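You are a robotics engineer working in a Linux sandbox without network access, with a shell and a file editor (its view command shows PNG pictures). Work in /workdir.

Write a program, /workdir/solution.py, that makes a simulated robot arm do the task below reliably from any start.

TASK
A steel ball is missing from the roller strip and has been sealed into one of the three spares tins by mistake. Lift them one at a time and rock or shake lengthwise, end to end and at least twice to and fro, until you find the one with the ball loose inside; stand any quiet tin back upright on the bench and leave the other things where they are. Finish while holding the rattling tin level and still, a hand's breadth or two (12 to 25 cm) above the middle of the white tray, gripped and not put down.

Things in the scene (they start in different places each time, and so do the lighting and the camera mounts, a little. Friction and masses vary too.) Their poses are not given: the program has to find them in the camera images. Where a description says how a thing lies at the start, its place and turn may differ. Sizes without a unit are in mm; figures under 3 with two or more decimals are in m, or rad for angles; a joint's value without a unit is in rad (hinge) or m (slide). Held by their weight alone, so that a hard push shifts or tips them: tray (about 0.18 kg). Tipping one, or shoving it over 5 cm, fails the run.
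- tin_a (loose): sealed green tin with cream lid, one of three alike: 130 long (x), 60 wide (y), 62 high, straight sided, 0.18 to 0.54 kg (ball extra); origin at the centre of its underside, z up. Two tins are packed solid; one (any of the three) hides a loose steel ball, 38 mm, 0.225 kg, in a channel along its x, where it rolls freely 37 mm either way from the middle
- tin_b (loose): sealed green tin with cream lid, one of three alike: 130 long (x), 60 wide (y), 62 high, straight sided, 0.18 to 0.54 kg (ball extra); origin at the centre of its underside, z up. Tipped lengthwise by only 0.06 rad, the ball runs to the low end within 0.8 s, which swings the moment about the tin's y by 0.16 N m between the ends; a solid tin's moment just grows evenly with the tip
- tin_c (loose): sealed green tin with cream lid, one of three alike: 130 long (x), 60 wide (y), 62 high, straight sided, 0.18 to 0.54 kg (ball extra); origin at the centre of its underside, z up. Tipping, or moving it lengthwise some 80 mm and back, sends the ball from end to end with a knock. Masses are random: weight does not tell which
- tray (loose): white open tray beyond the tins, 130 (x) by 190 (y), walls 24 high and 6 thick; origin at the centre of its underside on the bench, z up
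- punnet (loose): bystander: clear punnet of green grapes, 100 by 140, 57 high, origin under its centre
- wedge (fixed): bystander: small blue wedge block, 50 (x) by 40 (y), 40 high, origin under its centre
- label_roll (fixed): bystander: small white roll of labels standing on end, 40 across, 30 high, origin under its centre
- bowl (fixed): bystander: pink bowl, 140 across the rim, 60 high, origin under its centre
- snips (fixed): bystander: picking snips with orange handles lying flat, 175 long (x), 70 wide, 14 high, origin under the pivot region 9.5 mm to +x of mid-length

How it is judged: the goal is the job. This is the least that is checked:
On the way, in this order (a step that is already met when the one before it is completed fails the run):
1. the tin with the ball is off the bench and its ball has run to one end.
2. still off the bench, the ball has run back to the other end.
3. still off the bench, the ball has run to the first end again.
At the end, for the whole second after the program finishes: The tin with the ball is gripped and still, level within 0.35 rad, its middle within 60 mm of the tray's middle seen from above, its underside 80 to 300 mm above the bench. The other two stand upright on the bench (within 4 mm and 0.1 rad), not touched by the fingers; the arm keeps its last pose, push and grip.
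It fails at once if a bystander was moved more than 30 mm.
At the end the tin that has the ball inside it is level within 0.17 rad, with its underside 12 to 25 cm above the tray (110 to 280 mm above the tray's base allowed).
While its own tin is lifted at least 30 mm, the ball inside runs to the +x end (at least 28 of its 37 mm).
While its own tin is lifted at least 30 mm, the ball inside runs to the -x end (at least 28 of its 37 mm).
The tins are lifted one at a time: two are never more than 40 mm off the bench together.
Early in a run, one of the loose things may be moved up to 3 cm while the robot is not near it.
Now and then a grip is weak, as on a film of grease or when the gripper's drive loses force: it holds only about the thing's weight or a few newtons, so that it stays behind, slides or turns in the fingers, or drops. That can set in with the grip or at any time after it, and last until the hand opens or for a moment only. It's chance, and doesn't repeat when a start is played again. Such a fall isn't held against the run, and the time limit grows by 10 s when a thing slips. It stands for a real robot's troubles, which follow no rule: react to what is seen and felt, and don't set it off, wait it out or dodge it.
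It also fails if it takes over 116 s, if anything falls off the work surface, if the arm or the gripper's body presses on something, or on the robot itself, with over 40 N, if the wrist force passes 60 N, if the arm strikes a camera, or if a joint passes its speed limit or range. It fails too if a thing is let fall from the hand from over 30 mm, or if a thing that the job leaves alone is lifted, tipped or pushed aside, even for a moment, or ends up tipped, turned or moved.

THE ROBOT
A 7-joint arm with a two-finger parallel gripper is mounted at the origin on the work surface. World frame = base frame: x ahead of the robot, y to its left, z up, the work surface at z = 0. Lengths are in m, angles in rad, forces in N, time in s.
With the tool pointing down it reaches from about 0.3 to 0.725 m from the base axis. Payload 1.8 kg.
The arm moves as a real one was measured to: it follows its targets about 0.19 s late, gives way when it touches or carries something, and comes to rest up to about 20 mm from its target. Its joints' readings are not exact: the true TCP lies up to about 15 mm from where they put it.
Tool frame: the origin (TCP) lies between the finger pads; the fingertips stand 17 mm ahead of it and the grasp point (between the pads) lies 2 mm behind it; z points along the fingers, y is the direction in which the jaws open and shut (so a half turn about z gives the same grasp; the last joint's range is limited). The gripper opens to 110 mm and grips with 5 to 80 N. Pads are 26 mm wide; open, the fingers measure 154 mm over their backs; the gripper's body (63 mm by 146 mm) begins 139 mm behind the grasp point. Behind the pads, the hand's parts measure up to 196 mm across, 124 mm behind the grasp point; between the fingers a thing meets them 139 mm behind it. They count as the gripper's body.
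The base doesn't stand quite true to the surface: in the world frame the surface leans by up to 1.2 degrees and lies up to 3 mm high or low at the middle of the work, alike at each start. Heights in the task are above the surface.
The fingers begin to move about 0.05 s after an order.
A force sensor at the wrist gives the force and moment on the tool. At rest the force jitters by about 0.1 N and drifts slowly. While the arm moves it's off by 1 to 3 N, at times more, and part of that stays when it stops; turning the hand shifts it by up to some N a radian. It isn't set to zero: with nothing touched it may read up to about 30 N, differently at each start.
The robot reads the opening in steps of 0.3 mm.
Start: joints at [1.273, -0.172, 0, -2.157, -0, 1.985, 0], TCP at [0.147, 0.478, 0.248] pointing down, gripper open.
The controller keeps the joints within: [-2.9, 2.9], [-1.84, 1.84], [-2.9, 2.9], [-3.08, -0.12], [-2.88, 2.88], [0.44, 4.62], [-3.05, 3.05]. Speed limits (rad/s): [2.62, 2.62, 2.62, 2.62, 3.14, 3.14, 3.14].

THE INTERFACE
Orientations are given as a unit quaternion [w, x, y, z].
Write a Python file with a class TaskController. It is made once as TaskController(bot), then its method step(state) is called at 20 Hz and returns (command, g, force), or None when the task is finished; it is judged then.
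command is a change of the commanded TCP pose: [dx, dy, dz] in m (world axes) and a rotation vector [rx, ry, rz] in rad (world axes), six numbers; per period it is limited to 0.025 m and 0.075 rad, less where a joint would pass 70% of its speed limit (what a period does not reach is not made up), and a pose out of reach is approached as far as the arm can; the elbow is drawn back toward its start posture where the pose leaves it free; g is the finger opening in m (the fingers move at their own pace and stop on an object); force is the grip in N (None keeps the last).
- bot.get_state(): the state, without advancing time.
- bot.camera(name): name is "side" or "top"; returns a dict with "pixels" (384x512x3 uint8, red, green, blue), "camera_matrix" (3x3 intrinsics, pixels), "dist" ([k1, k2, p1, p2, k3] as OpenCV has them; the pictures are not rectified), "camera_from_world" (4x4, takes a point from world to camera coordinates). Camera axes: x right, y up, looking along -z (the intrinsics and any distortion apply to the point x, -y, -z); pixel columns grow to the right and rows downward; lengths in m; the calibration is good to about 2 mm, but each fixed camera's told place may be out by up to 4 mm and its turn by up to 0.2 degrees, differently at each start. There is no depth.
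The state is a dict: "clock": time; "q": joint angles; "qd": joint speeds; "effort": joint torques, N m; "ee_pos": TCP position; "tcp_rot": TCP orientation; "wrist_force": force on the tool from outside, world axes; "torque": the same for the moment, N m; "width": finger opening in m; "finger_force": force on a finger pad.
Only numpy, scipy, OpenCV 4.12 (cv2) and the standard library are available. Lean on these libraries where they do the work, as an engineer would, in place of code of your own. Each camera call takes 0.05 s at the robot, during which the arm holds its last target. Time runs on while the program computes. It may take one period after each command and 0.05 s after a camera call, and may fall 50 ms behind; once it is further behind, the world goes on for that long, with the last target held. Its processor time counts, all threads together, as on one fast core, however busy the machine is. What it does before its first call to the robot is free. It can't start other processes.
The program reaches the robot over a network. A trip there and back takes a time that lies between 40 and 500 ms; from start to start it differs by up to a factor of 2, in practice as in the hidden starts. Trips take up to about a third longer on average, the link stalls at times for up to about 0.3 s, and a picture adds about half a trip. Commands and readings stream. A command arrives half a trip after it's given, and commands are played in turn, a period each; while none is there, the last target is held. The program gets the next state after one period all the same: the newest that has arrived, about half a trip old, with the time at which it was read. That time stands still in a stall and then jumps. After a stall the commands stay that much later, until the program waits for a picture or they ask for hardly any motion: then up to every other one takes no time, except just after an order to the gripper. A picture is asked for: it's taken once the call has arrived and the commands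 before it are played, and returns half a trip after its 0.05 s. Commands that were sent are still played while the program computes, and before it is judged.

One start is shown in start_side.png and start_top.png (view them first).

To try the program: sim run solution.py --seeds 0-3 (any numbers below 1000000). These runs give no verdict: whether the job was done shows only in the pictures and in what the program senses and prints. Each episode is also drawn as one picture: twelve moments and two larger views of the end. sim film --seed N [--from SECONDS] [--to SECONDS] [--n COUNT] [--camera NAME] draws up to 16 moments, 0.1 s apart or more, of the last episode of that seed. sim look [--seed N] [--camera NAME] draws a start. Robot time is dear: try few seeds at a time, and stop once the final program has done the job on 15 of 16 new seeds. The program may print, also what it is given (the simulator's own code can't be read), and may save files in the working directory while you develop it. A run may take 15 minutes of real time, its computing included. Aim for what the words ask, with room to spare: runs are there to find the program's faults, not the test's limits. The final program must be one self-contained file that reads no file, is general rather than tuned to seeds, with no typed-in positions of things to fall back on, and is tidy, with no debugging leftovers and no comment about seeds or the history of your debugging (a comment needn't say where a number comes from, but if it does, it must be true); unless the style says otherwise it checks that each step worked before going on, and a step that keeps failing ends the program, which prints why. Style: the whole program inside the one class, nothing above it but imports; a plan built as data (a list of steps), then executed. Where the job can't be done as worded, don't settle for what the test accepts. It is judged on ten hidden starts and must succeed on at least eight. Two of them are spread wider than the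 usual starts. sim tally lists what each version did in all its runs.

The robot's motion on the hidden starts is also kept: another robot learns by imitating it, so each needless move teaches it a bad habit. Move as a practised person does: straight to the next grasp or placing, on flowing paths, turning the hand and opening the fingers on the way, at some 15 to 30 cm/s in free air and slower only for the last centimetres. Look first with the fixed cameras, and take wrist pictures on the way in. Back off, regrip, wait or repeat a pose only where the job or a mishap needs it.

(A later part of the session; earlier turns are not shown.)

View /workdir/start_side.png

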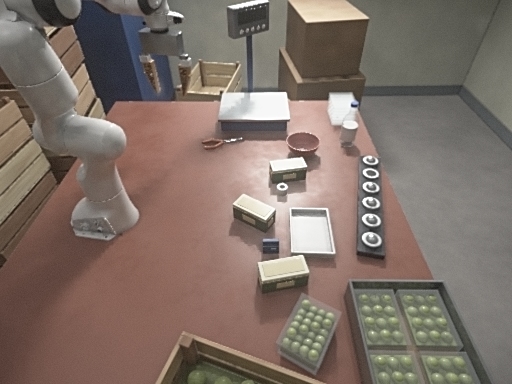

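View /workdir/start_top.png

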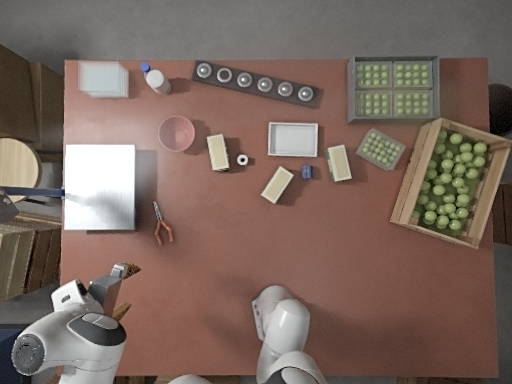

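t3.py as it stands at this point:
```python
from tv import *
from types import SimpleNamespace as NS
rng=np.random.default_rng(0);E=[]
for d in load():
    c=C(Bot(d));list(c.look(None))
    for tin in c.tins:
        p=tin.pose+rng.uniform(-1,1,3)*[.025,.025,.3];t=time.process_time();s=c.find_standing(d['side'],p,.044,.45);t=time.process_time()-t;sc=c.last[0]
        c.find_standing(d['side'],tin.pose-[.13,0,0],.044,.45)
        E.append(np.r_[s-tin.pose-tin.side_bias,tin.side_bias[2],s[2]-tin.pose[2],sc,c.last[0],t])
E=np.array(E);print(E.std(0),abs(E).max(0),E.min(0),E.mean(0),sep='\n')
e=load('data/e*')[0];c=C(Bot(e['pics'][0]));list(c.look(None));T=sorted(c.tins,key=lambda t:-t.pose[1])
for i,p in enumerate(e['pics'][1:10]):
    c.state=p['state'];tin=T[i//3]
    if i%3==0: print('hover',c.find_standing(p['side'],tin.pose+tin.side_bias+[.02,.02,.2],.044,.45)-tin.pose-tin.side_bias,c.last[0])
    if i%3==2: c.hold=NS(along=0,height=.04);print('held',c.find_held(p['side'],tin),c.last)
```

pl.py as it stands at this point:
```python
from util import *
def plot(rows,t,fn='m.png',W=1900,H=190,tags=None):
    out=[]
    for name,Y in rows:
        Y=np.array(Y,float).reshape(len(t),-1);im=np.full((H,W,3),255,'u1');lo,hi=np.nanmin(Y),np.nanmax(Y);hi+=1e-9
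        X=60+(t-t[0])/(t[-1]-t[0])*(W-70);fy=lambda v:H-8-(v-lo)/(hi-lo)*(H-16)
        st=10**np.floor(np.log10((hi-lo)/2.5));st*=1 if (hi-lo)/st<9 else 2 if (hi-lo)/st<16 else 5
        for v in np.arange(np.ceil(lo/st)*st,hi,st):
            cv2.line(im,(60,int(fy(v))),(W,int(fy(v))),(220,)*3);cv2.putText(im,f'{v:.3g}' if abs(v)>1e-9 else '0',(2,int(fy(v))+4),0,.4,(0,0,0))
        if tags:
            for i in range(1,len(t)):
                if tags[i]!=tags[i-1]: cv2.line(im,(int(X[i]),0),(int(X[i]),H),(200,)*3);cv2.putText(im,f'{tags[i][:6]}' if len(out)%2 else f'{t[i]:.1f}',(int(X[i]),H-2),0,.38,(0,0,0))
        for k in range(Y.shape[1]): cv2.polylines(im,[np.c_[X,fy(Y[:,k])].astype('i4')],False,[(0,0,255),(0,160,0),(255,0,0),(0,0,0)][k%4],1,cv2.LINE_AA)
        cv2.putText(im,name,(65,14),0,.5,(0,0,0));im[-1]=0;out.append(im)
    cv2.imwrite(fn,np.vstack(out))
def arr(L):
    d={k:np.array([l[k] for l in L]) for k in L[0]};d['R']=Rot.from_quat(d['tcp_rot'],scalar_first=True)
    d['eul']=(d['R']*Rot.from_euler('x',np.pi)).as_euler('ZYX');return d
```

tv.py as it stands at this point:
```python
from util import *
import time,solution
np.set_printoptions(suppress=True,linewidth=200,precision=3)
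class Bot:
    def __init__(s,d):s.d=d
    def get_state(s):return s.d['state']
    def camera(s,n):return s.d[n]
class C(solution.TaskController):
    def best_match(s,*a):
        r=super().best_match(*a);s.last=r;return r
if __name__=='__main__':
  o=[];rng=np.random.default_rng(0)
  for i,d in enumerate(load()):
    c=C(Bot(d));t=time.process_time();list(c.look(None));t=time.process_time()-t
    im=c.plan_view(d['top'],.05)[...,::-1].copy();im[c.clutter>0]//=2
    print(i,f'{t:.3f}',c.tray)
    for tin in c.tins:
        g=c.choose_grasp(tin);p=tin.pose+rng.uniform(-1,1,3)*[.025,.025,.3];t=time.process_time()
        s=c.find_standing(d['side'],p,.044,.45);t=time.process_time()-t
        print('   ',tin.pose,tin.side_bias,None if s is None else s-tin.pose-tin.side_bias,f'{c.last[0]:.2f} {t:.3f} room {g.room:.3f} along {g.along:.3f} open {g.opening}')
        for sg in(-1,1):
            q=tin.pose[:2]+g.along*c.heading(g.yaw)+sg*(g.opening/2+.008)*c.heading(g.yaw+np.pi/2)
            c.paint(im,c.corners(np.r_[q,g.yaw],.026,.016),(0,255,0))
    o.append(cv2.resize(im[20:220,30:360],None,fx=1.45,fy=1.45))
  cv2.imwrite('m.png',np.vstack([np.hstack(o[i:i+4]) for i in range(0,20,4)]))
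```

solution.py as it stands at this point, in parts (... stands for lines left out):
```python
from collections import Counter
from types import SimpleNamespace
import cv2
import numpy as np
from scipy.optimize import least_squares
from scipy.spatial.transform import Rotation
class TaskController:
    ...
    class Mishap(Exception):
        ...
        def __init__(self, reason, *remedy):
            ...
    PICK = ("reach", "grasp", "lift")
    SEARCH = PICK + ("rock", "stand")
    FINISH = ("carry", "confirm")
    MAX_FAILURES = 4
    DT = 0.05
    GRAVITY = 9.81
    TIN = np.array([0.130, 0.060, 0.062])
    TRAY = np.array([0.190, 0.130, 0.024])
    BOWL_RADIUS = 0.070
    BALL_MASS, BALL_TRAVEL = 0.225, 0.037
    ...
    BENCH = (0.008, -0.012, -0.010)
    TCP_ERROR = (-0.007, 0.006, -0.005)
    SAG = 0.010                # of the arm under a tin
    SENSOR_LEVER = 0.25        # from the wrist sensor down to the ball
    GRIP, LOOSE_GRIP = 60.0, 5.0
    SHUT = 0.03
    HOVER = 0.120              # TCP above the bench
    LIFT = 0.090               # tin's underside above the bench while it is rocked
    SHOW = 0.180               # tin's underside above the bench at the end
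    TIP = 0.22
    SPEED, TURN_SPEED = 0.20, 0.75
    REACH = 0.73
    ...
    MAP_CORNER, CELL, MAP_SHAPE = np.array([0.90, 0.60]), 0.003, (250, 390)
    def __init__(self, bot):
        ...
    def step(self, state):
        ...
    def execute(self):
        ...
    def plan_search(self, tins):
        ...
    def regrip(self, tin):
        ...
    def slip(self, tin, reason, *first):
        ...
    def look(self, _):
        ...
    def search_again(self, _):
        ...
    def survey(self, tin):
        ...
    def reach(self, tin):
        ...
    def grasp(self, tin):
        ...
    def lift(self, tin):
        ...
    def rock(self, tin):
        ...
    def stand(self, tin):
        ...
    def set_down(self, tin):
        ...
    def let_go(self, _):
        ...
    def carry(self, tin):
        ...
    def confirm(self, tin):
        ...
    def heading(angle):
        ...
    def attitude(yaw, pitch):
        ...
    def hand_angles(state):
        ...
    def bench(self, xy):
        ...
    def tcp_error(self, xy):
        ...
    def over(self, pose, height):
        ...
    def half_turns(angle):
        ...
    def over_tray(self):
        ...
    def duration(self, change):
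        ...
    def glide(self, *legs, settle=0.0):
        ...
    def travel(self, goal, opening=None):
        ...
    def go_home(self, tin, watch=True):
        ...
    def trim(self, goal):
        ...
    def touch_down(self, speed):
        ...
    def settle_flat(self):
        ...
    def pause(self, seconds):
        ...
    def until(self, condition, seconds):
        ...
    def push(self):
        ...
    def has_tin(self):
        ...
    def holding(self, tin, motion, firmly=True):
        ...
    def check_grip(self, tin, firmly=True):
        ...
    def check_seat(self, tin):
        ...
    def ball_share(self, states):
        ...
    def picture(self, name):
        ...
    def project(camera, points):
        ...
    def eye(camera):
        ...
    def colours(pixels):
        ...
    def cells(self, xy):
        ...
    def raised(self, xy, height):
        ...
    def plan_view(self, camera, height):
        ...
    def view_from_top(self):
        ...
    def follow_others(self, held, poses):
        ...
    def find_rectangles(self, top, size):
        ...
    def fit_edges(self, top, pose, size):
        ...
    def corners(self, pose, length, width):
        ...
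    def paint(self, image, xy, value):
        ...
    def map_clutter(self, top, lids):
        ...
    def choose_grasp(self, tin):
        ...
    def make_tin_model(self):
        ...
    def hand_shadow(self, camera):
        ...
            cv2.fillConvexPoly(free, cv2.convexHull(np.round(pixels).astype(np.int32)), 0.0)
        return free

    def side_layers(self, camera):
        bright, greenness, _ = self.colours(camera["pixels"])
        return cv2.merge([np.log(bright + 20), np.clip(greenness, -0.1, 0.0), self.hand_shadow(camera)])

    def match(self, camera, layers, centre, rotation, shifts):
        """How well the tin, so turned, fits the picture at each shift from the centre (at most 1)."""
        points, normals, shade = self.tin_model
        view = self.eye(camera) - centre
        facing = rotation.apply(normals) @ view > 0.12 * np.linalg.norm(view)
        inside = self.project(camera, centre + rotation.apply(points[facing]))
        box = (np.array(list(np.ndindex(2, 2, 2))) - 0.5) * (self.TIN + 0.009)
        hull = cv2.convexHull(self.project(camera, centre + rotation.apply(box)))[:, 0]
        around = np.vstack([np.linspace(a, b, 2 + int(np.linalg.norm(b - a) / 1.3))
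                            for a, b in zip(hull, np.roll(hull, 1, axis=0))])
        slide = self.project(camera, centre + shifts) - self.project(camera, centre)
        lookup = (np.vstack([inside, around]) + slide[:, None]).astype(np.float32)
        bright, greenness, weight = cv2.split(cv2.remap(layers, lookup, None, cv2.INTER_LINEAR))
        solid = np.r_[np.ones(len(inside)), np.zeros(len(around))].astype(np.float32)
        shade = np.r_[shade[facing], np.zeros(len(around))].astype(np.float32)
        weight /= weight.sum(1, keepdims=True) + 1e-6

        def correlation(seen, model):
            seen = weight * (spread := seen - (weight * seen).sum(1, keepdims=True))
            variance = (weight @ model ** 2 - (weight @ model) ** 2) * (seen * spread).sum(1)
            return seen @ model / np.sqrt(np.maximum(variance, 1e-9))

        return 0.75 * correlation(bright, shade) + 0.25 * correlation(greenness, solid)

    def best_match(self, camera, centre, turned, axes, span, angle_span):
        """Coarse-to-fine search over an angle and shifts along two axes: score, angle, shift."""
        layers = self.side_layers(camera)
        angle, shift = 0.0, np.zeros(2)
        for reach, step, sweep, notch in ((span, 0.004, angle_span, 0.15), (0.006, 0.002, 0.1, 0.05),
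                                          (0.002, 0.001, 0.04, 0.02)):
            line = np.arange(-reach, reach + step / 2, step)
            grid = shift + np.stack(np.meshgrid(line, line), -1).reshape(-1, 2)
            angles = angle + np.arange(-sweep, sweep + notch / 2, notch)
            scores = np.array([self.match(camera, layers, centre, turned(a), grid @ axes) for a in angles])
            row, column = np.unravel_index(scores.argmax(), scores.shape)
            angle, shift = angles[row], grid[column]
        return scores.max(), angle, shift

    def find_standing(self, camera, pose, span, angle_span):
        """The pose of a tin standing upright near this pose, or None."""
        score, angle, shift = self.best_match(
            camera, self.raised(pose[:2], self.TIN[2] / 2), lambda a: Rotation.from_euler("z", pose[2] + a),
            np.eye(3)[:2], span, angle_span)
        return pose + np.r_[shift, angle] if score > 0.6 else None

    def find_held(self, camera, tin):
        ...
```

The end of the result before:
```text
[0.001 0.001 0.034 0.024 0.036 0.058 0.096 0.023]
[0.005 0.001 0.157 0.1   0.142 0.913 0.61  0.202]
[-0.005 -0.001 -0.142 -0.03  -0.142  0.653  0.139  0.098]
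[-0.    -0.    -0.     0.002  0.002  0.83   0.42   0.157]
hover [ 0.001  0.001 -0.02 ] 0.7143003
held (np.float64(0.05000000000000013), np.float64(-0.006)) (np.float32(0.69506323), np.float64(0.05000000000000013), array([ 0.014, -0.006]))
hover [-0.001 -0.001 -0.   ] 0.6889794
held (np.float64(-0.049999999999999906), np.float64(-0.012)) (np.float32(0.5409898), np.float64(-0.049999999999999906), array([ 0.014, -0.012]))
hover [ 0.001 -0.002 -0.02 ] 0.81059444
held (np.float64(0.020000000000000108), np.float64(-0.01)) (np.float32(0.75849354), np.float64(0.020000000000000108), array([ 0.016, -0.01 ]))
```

```bash
cd /workdir; python3 - <<'E'
s=open('solution.py').read()
s=s.replace('def match(self, camera, layers, centre, rotation, shifts):','def match(self, camera, layers, centre, rotation, shifts, stride):')
s=s.replace('''        points, normals, shade = self.tin_model
''','''        points, normals, shade = (part[::stride] for part in self.tin_model)
''')
s=s.replace('/ 1.3))','/ (1.3 * stride)))')
s=s.replace('''        for reach, step, sweep, notch in ((span, 0.004, angle_span, 0.15), (0.006, 0.002, 0.1, 0.05),
                                          (0.002, 0.001, 0.04, 0.02)):''','''        for reach, step, sweep, notch, stride in ((span, 0.004, angle_span, 0.15, 5),
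                                                  (0.006, 0.002, 0.18, 0.06, 2),
                                                  (0.002, 0.001, 0.04, 0.02, 1)):''')
s=s.replace('grid @ axes) for','grid @ axes, stride) for').replace('score > 0.6 ','score > 0.55 ')
open('solution.py','w').write(s)
E
OMP_NUM_THREADS=1 python3 t3.py
cat > logger.py <<'E'

import pickle,time
Base=TaskController
class TaskController(Base):
    def __init__(s,bot):
        s.log=[];s.pics=[];s.tag='';s.notes=[];super().__init__(bot)
        for n in('look','reach','grasp','lift','rock','stand','carry','confirm','survey','set_down','let_go'):
            def w(t,f=getattr(s,n),n=n):
                s.tag=n;s.tin=t;yield from f(t)
                if n=='grasp':s.note('grasp err',(s.state['ee_pos']-s.over(t.pose,s.hold.height)[:3])*1e3,'along',s.hold.along,'room',round(float(s.hold.room),3),'pose',t.pose)
                if n=='let_go':s.notes.append((s.tins.index(t) if 0 else [i for i,u in enumerate(s.tins) if u is t],s.state,s.hold.along));s.note('place err',(s.state['ee_pos']-s.hold.place)*1e3 if s.hold.place is not None else None)
            setattr(s,n,w)
    def note(s,*a):
        print(f"{s.state['clock']:.1f}",*[np.round(v,3) if isinstance(v,(np.ndarray,np.floating)) else v for v in a])
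    def picture(s,n):
        c=super().picture(n);s.pics.append(dict(cam=c,name=n,state=s.state,tag=s.tag,tray=s.tray,tins=[t.pose.copy() for t in s.tins]));return c
    def best_match(s,*a):
        r=super().best_match(*a);s.last=r
        if s.tag in('rock','confirm','carry','lift'):s.note(s.tag,'held',*r)
        return r
    def find_standing(s,c,p,*a):
        r=super().find_standing(c,p,*a)
        if s.tag=='reach':s.note('seen',s.last[0],None if r is None else r-p)
        return r
    def ball_share(s,st):
        k=super().ball_share(st);s.note('BALL',k);return k
    def step(s,st):
        if hasattr(s,'inject'): s.state=st;s.inject()
        r=super().step(st);s.log.append(dict(st,x=s.aim.copy(),tag=s.tag,g=s.opening))
        if r is None:
            s.tag='end';s.picture('top');s.picture('side');s.note('tray',s.tray,'tcp',st['ee_pos'],s.hand_angles(st))
            fn=f'data/r{time.time_ns()}.pkl';print(fn);pickle.dump(dict(log=s.log,pics=s.pics,notes=s.notes),open(fn,'wb'))
        elif hasattr(s,'tamper'): r=s.tamper(r)
        return r
E
cat solution.py logger.py > dev.py; sim run dev.py --seeds 0-3
```

```text
[0.001 0.001 0.024 0.032 0.034 0.058 0.096 0.003]
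[0.002 0.001 0.157 0.16  0.152 0.913 0.611 0.057]
[-0.002 -0.001 -0.045 -0.16  -0.152  0.653  0.129  0.038]
[-0.    -0.     0.002 -0.002  0.     0.83   0.418  0.042]
hover [ 0.001  0.001 -0.02 ] 0.7143003
held (np.float64(0.06000000000000011), np.float64(-0.006)) (np.float32(0.69452834), np.float64(0.06000000000000011), array([ 0.014, -0.006]))
hover [ 0.    0.   -0.01] 0.6893404
held (np.float64(-0.0999999999999999), np.float64(-0.016)) (np.float32(0.5432606), np.float64(-0.0999999999999999), array([ 0.015, -0.016]))
hover [ 0.001 -0.002 -0.02 ] 0.81059444
held (np.float64(0.020000000000000108), np.float64(-0.01)) (np.float32(0.75849354), np.float64(0.020000000000000108), array([ 0.016, -0.01 ]))
seed 0: ran (27.45 s)
  peaks (forces smoothed over 0.04 s; joint_speed as a share of its limit): {'wrist_N': 7.5, 'joint_speed': 0.44}
  printed:
    3.7 seen 0.811 [ 0.     0.001 -0.   ]
    5.3 grasp err [-2.846 -0.3   -2.48 ] along 0.0 room 0.02 pose [0.559 0.359 0.713]
    10.8 rock held 0.66 -0.04 [-0.002 -0.009]
    10.8 BALL 0.034
    13.2 place err [-3.971 -3.109 -1.123]
    16.2 seen 0.751 [0.001 0.    0.   ]
    17.8 grasp err [-4.668  0.366 -2.186] along -0.03 room 0.017 pose [ 0.578 -0.005  2.429]
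    23.4 rock held 0.61 0.0 [ 0.003 -0.007]
    23.4 BALL 0.827
    25.2 confirm held 0.824 0.0 [ 0.007 -0.006]
    Holding the rattling tin over the tray.
    26.0 tray [0.677 0.114 1.922] tcp [0.658 0.128 0.225] [-0.702  0.003]
    data/r1799215542325819506.pkl
seed 1: ran (16.13 s)
  peaks (forces smoothed over 0.04 s; joint_speed as a share of its limit): {'wrist_N': 8.63, 'joint_speed': 0.32}
  printed:
    3.5 seen 0.884 [ 0.  0. -0.]
    5.2 grasp err [ 2.141  0.168 -2.22 ] along 0.0 room 0.02 pose [0.484 0.297 0.138]
    10.8 rock held 0.754 0.02 [-0.005 -0.008]
    10.8 BALL 0.584
    13.8 confirm held 0.76 -0.04 [-0.003 -0.008]
    Holding the rattling tin over the tray.
    14.7 tray [0.728 0.013 1.631] tcp [0.727 0.007 0.224] [0.128 0.009]
    data/r1799215526317742680.pkl
seed 2: ran (29.67 s)
  peaks (forces smoothed over 0.04 s; joint_speed as a share of its limit): {'wrist_N': 6.53, 'joint_speed': 0.44}
  printed:
    3.3 seen 0.794 [ 0.    -0.001 -0.02 ]
    5.0 grasp err [ 0.646 -1.205 -1.616] along 0.0 room 0.02 pose [0.339 0.353 2.682]
    10.6 rock held 0.695 0.0 [ 0.    -0.006]
    10.6 BALL -0.059
    12.8 place err [-2.196 -5.215 -0.537]
    18.1 seen 0.67 [ 0.    -0.001  0.   ]
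    19.8 grasp err [ 1.138 -2.495 -1.755] along 0.0 room 0.02 pose [0.465 0.05  2.667]
    25.4 rock held 0.594 -0.02 [-0.003 -0.005]
    25.4 BALL 0.947
    27.4 confirm held 0.659 -0.04 [-0.002 -0.006]
    Holding the rattling tin over the tray.
    28.3 tray [0.645 0.118 1.78 ] tcp [0.651 0.108 0.227] [-0.465 -0.007]
    data/r1799215549538160568.pkl
seed 3: ran (16.09 s)
  peaks (forces smoothed over 0.04 s; joint_speed as a share of its limit): {'wrist_N': 6.49, 'joint_speed': 0.35}
  printed:
    3.6 seen 0.737 [ 0.001  0.    -0.02 ]
    5.2 grasp err [ 1.714  0.746 -2.129] along 0.0 room 0.02 pose [0.501 0.289 0.386]
    10.8 rock held 0.722 -0.04 [-0.003 -0.004]
    10.8 BALL 0.919
    13.8 confirm held 0.75 0.0 [-0.003 -0.003]
    Holding the rattling tin over the tray.
    14.7 tray [ 0.727 -0.031  1.303] tcp [ 0.727 -0.037  0.229] [0.377 0.007]
    data/r1799215527327916612.pkl
seed 0 drawn, picture: /workdir/pics/film_26_0.png
seed 1 drawn, picture: /workdir/pics/film_26_1.png
seed 2 drawn, picture: /workdir/pics/film_26_2.png
seed 3 drawn, picture: /workdir/pics/film_26_3.png
4 run
```

View /workdir/pics/film_26_0.png

```bash
cd /workdir; cat > pr.py <<'E'
from pl import *
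import sys
e=pickle.load(open(sys.argv[1],'rb'));d=arr(e['log']);t=d['clock']
if len(sys.argv)>2:
    m=(t>float(sys.argv[2]))&(t<float(sys.argv[3]));d=arr([l for l,k in zip(e['log'],m) if k]);t=d['clock']
F=d['wrist_force']-e['log'][0]['wrist_force']
v=np.r_[0,np.linalg.norm(np.diff(d['ee_pos'],axis=0),axis=1)/np.maximum(np.diff(t),.05)]
plot([('z',np.c_[d['x'][:,2],d['ee_pos'][:,2]]),('v',v),('err',np.clip(d['ee_pos']-d['x'][:,:3],-.02,.02)),('pitch',np.c_[d['x'][:,4],d['eul'][:,1:]]),('F',F),('M tool',d['R'].inv().apply(d['torque'])),('w',np.c_[d['width'],d['g']]),('ff',d['finger_force'])],t,tags=list(d['tag']))
E
python3 pr.py data/r1799215549538160568.pkl
```

View /workdir/m.png

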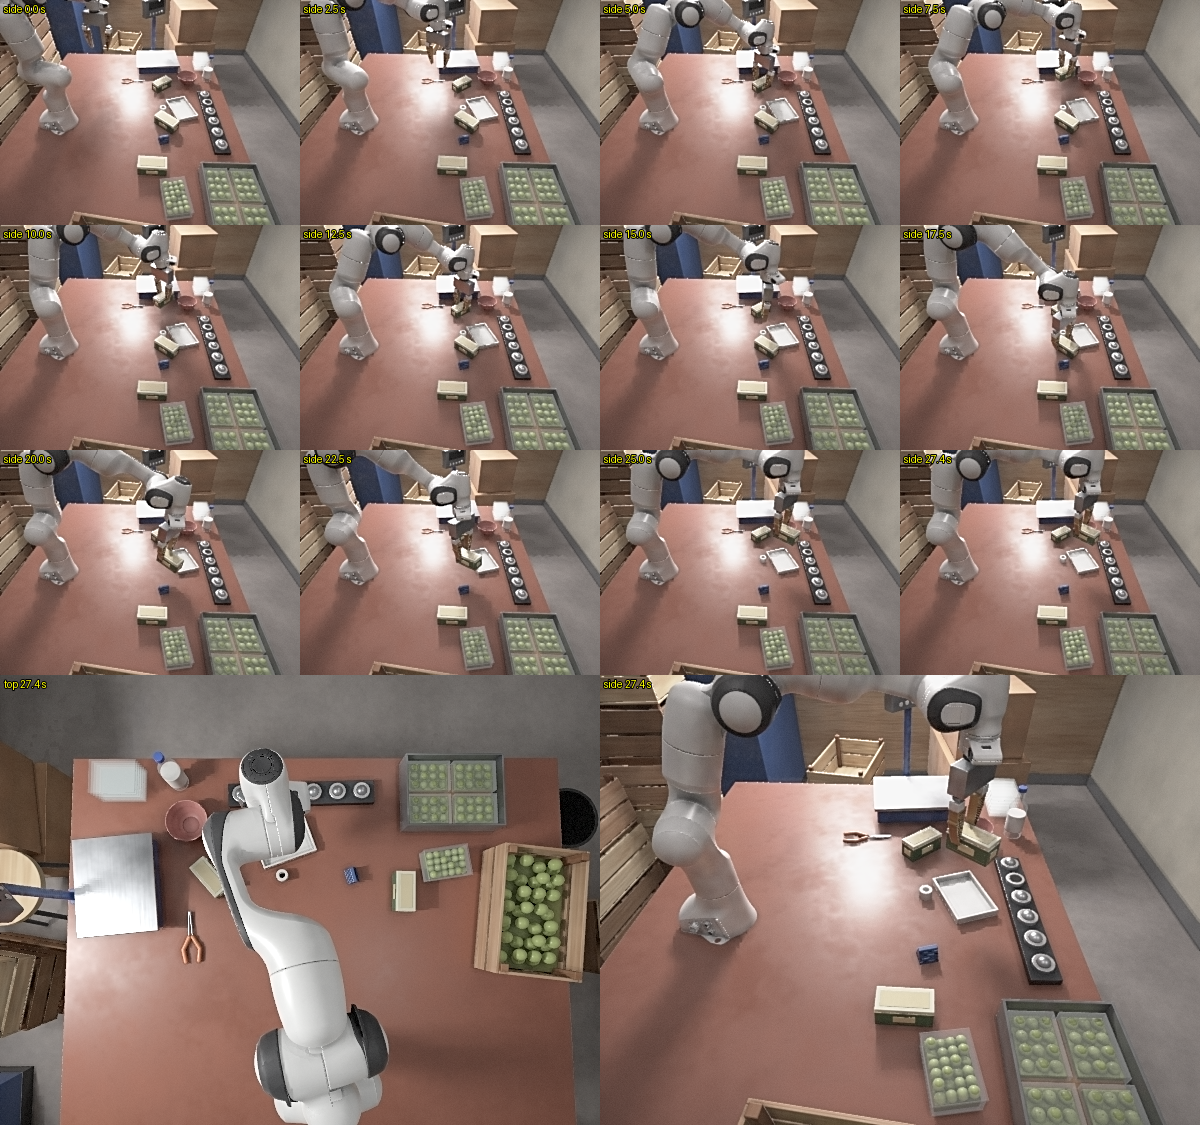

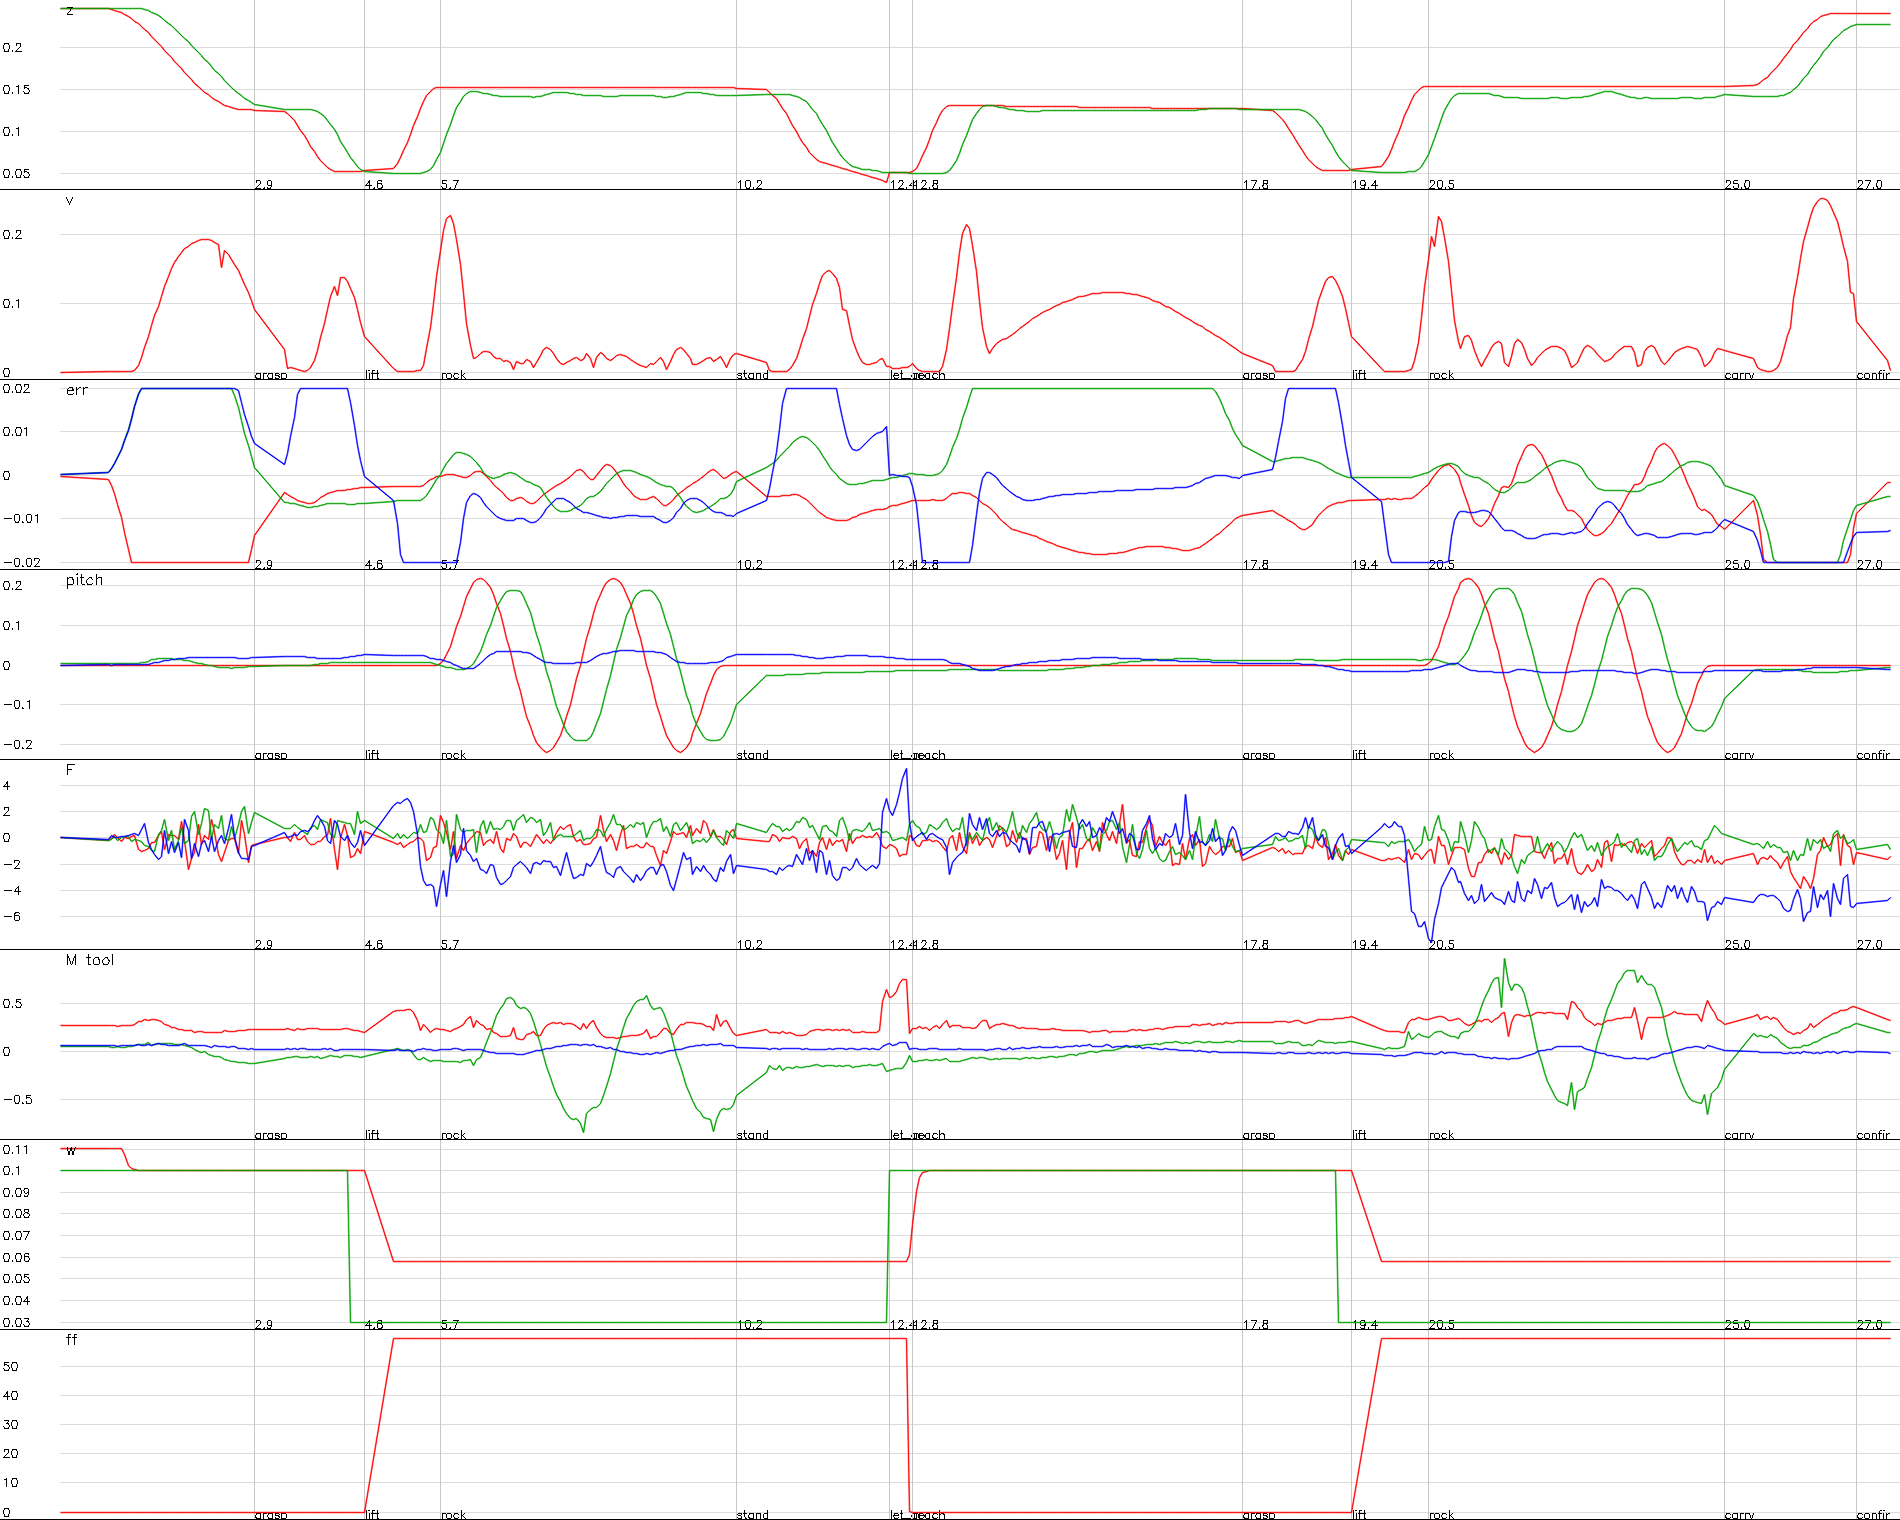

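```bash
cd /workdir; cat > b2.py <<'E'
from pl import *
from scipy.optimize import least_squares
import sys
np.set_printoptions(suppress=True,linewidth=200,precision=3)
def segs():
  for e in load('data/r*'):
    L=list({l['clock']:l for l in e['log']}.values());d=arr(L)
    idx=np.where(d['tag']=='rock')[0]
    for s in np.split(idx,np.where(np.diff(idx)>1)[0]+1):
        if len(s)<70:continue
        yield {k:v[s] for k,v in d.items()}
def prep(d,e=0.,mu=0.):
    t=d['clock'];y=d['x'][-1,3];h=np.array([np.cos(y),np.sin(y)]);n=np.array([-h[1],h[0]]);th=d['eul'][:,1]
    g=np.diff(t);d2=lambda v:np.r_[0,2*np.diff(np.diff(v)/g)/(g[1:]+g[:-1]),0]
    ax=d2(d['ee_pos'][:,:2]@h);al=d2(th);M=d['torque'][:,:2]@n
    fine=np.arange(t[0],t[-1],.005);p=v=0;B=[]
    for a in np.interp(fine,t,5/7*(9.81*np.sin(th)-ax)):
        v+=(a-mu*np.sign(v))*.005;p+=v*.005
        if abs(p)>=.037:p=np.sign(p)*.037;v=-e*v if abs(v)>.05 else 0;a=0
        B.append((p,a))
    B=np.array(B)*.225;B=np.c_[np.interp(t,fine,B[:,0]),np.interp(t,fine,B[:,1])]
    use=np.r_[False,np.maximum(g[1:],g[:-1])<.075,False]&(t>t[np.argmax(th>.15)]+.3)
    return t,th,ax,al,M,B,use
if __name__=='__main__':
  R=[];
  for d in segs():
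    t,th,ax,al,M,B,u=prep(d);b=B@[9.81,.25]
    A=np.c_[b,t*0+1,th,ax,al];f=lambda A,M:least_squares(lambda k:A@k-M,np.linalg.lstsq(A,M)[0],loss='soft_l1',f_scale=.01)
    r=f(A[u],M[u]);P=np.diag([0,0,0,.4,4]);r2=f(np.r_[A[u],P,P,P],np.r_[M[u],np.tile(P@[0,0,0,.39,.025],3)])
    print(r.x,np.median(abs(r.fun)).round(3),r2.x)
    R.append(np.c_[th,ax,np.clip(M-A[:,1:]@r2.x[1:],-.2,.2),b,np.clip(M-A[:,1:]@r.x[1:],-.2,.2)][u])
  R=np.vstack(R[-8:]);plot([('th',R[:,0]),('ax',R[:,1]),('res prior',R[:,2:4]),('res',R[:,[4,3]])],np.arange(len(R))*.05,H=300)
E
python3 b2.py
cat > cal.py <<'E'
from tv import *
A=[];y=[]
for e in load('data/r*'):
    c=C(Bot(dict(state=e['log'][0])))
    for (i,),st,along in e['notes']:
        for p in e['pics']:
            if p['name']=='top' and p['state']['clock']>st['clock']+1:
                L=[q for q in c.find_rectangles(p['cam'],c.TIN) if np.linalg.norm(q[:2]-st['ee_pos'][:2])<.05]
                if L:
                    yaw=c.hand_angles(st)[0];n=c.heading(yaw+np.pi/2);az=np.arctan2(*st['ee_pos'][1::-1]);r=n@(L[0][:2]-st['ee_pos'][:2])
                    A.append([n@c.heading(az),n@c.heading(az+np.pi/2)]);y.append(r)
                    print(st['ee_pos'],np.array(A[-1]),f'{r*1e3:.1f} model {np.dot(A[-1],c.TCP_ERROR[:2])*1e3:.1f} dyaw {c.half_turns(L[0][2]-yaw):.3f}');break
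k=np.linalg.lstsq(A,y)[0];print(k*1e3,np.std(A@k-y)*1e3)
E
python3 cal.py
```

View /workdir/m.png

```text
[ 0.584  0.041 -5.493  0.335 -0.06 ] 0.008 [ 0.772  0.03  -4.685  0.464  0.012]
[ 0.919 -0.106 -3.666  0.443  0.049] 0.007 [ 0.838 -0.105 -3.903  0.387  0.026]
[ 0.034 -0.423 -4.072  0.536  0.078] 0.008 [-0.215 -0.414 -4.543  0.421  0.027]
[ 0.827  0.046 -4.65   0.466  0.034] 0.007 [ 0.798  0.047 -4.738  0.437  0.026]
[-0.059  0.094 -2.917  0.375  0.03 ] 0.004 [-0.053  0.094 -2.973  0.376  0.025]
[ 0.947 -0.121 -3.983  0.388  0.011] 0.006 [ 0.943 -0.122 -3.825  0.405  0.024]
[0.561 0.354 0.045] [-0.153  0.988] 8.1 model 7.0 dyaw 0.002
[0.347 0.348 0.049] [-0.951 -0.309] 3.2 model 4.8 dyaw 0.010
[-5.694  7.305] 2.1684043449710089e-16
```

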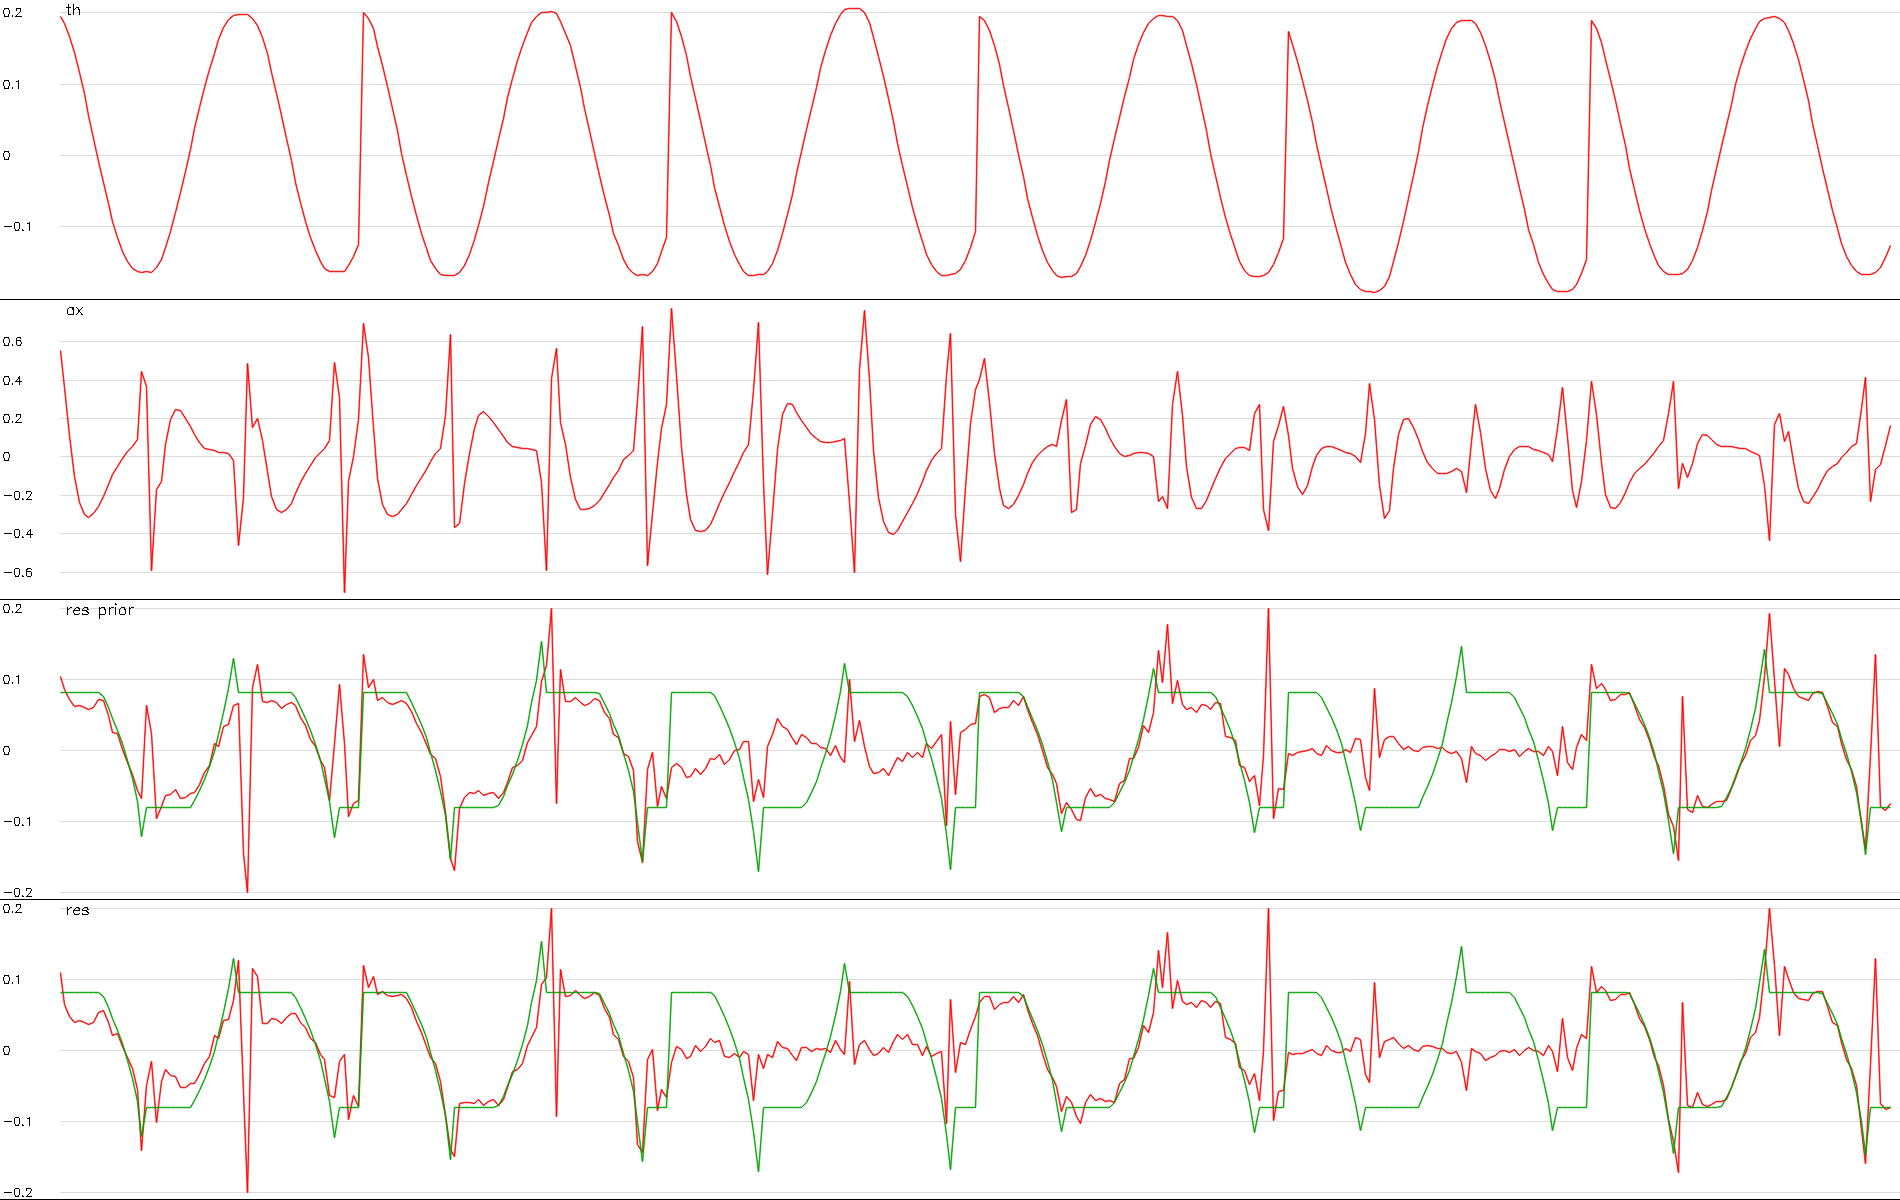

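```bash
cd /workdir; cat > b3.py <<'E'
from b2 import *
for d in segs():
    t,th,ax,al,M,B,u=prep(d);b=B@[9.81,.25];o=[]
    f=lambda A,M:least_squares(lambda k:A@k-M,np.linalg.lstsq(A,M)[0],loss='soft_l1',f_scale=.01).x
    j=abs(np.r_[0,np.diff(ax,2),0]);jm=abs(np.r_[0,np.diff(M,2),0])
    for m in(u,u&(j<.15),u&(jm<.08)):
        k=f(np.c_[b,t*0+1,th,ax][m],(M-.026*al)[m]);k2=f(np.c_[b,t*0+1,th,ax,al][m],M[m]);o+=[k[0],k[3],k2[0],m.sum()]
    print(np.array(o))
E
python3 b3.py
cat > t4.py <<'E'
from tv import *
from types import SimpleNamespace as NS
def curve(c,cam,centre,yaw,pitch,axes):
    L=c.side_layers(cam);l=np.arange(-.024,.0241,.002);g=np.stack(np.meshgrid(l,l),-1).reshape(-1,2)
    return np.array([c.match(cam,L,centre,Rot.from_euler('ZY',[yaw,pitch+a]),g@axes,1).max() for a in(-.4,-.25,-.17,-.1,-.05,0,.05,.1,.17,.25,.4)])
P=[(p['side'],p['state']) for p in load('data/e*')[0]['pics'][3:10:3]]+[(p['cam'],p['state']) for e in load('data/r*') for p in e['pics'] if p['tag'] in('rock','confirm')]
o=[]
for cam,st in P:
    c=C(Bot(dict(state=st)));yaw,pitch=c.hand_angles(st);axes=np.array([np.r_[c.heading(yaw),0],[0,0,-1]])
    ce=st['ee_pos']+c.tcp_error(st['ee_pos'])-[0,0,.009];s=curve(c,cam,ce,yaw,pitch,axes);print(f'{yaw:.2f} {s[5]:.2f}',s-s[5])
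    cm=dict(cam,pixels=(cam['pixels']*(.6+.4*c.hand_shadow(cam)[...,None])).astype('u1'))
    o.append(crop(cm,ce,r=32,k=5,pts=ce+Rot.from_euler('ZY',[yaw,pitch]).apply((np.array(list(np.ndindex(2,2,2)))-.5)*c.TIN)))
o=o[-24:];o+=[o[0]*0]*(-len(o)%6)
cv2.imwrite('m.png',np.vstack([np.hstack(o[i:i+6]) for i in range(0,len(o),6)]))
E
python3 t4.py
```

View /workdir/m.png

```text
[ 0.89   0.523  0.584 63.     0.899  0.515  0.752 45.     0.917  0.525  0.82  48.   ]
[ 0.829  0.383  0.919 64.     0.78   0.372  0.636 48.     0.883  0.411  0.88  51.   ]
[-0.2    0.427  0.034 64.    -0.239  0.425  0.294 48.    -0.221  0.434 -0.227 50.   ]
[ 0.823  0.451  0.827 64.     0.823  0.451  0.822 48.     0.836  0.457  0.849 53.   ]
[-0.055  0.367 -0.059 63.    -0.058  0.359 -0.069 51.    -0.057  0.355 -0.071 58.   ]
[ 0.98   0.432  0.947 63.     0.935  0.398  0.891 49.     1.01   0.44   0.956 50.   ]
-0.35 0.68 [-0.354 -0.22  -0.124 -0.044 -0.009  0.     0.011 -0.006 -0.065 -0.127 -0.195]
0.58 0.53 [-0.175 -0.043  0.001  0.011  0.012  0.     0.004 -0.001 -0.027 -0.045 -0.092]
-0.58 0.76 [-0.181 -0.112 -0.082 -0.048 -0.019  0.    -0.005 -0.031 -0.081 -0.105 -0.161]
0.13 0.76 [-0.409 -0.176 -0.094 -0.029 -0.004  0.    -0.005 -0.129 -0.181 -0.264 -0.387]
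0.13 0.76 [-0.201 -0.119 -0.064 -0.023  0.004  0.    -0.023 -0.067 -0.141 -0.222 -0.38 ]
0.38 0.71 [-0.16  -0.109 -0.04   0.004  0.017  0.    -0.023 -0.069 -0.154 -0.276 -0.427]
0.38 0.74 [-0.131 -0.083 -0.026 -0.015 -0.001  0.    -0.034 -0.076 -0.126 -0.205 -0.372]
0.72 0.66 [-0.124 -0.066 -0.031 -0.009 -0.003  0.    -0.01  -0.026 -0.058 -0.095 -0.189]
-0.72 0.58 [-0.173 -0.098 -0.053 -0.023 -0.011  0.     0.001  0.006 -0.011 -0.051 -0.084]
-0.70 0.71 [-0.237 -0.14  -0.077 -0.036 -0.016  0.    -0.004 -0.005 -0.023 -0.06  -0.111]
2.69 0.69 [-0.264 -0.188 -0.099 -0.042 -0.003  0.    -0.006 -0.037 -0.112 -0.208 -0.223]
-0.48 0.58 [-0.206 -0.112 -0.053 -0.018 -0.     0.    -0.015 -0.03  -0.069 -0.111 -0.132]
-0.46 0.64 [-0.195 -0.124 -0.068 -0.022  0.007  0.    -0.028 -0.039 -0.09  -0.115 -0.204]
```

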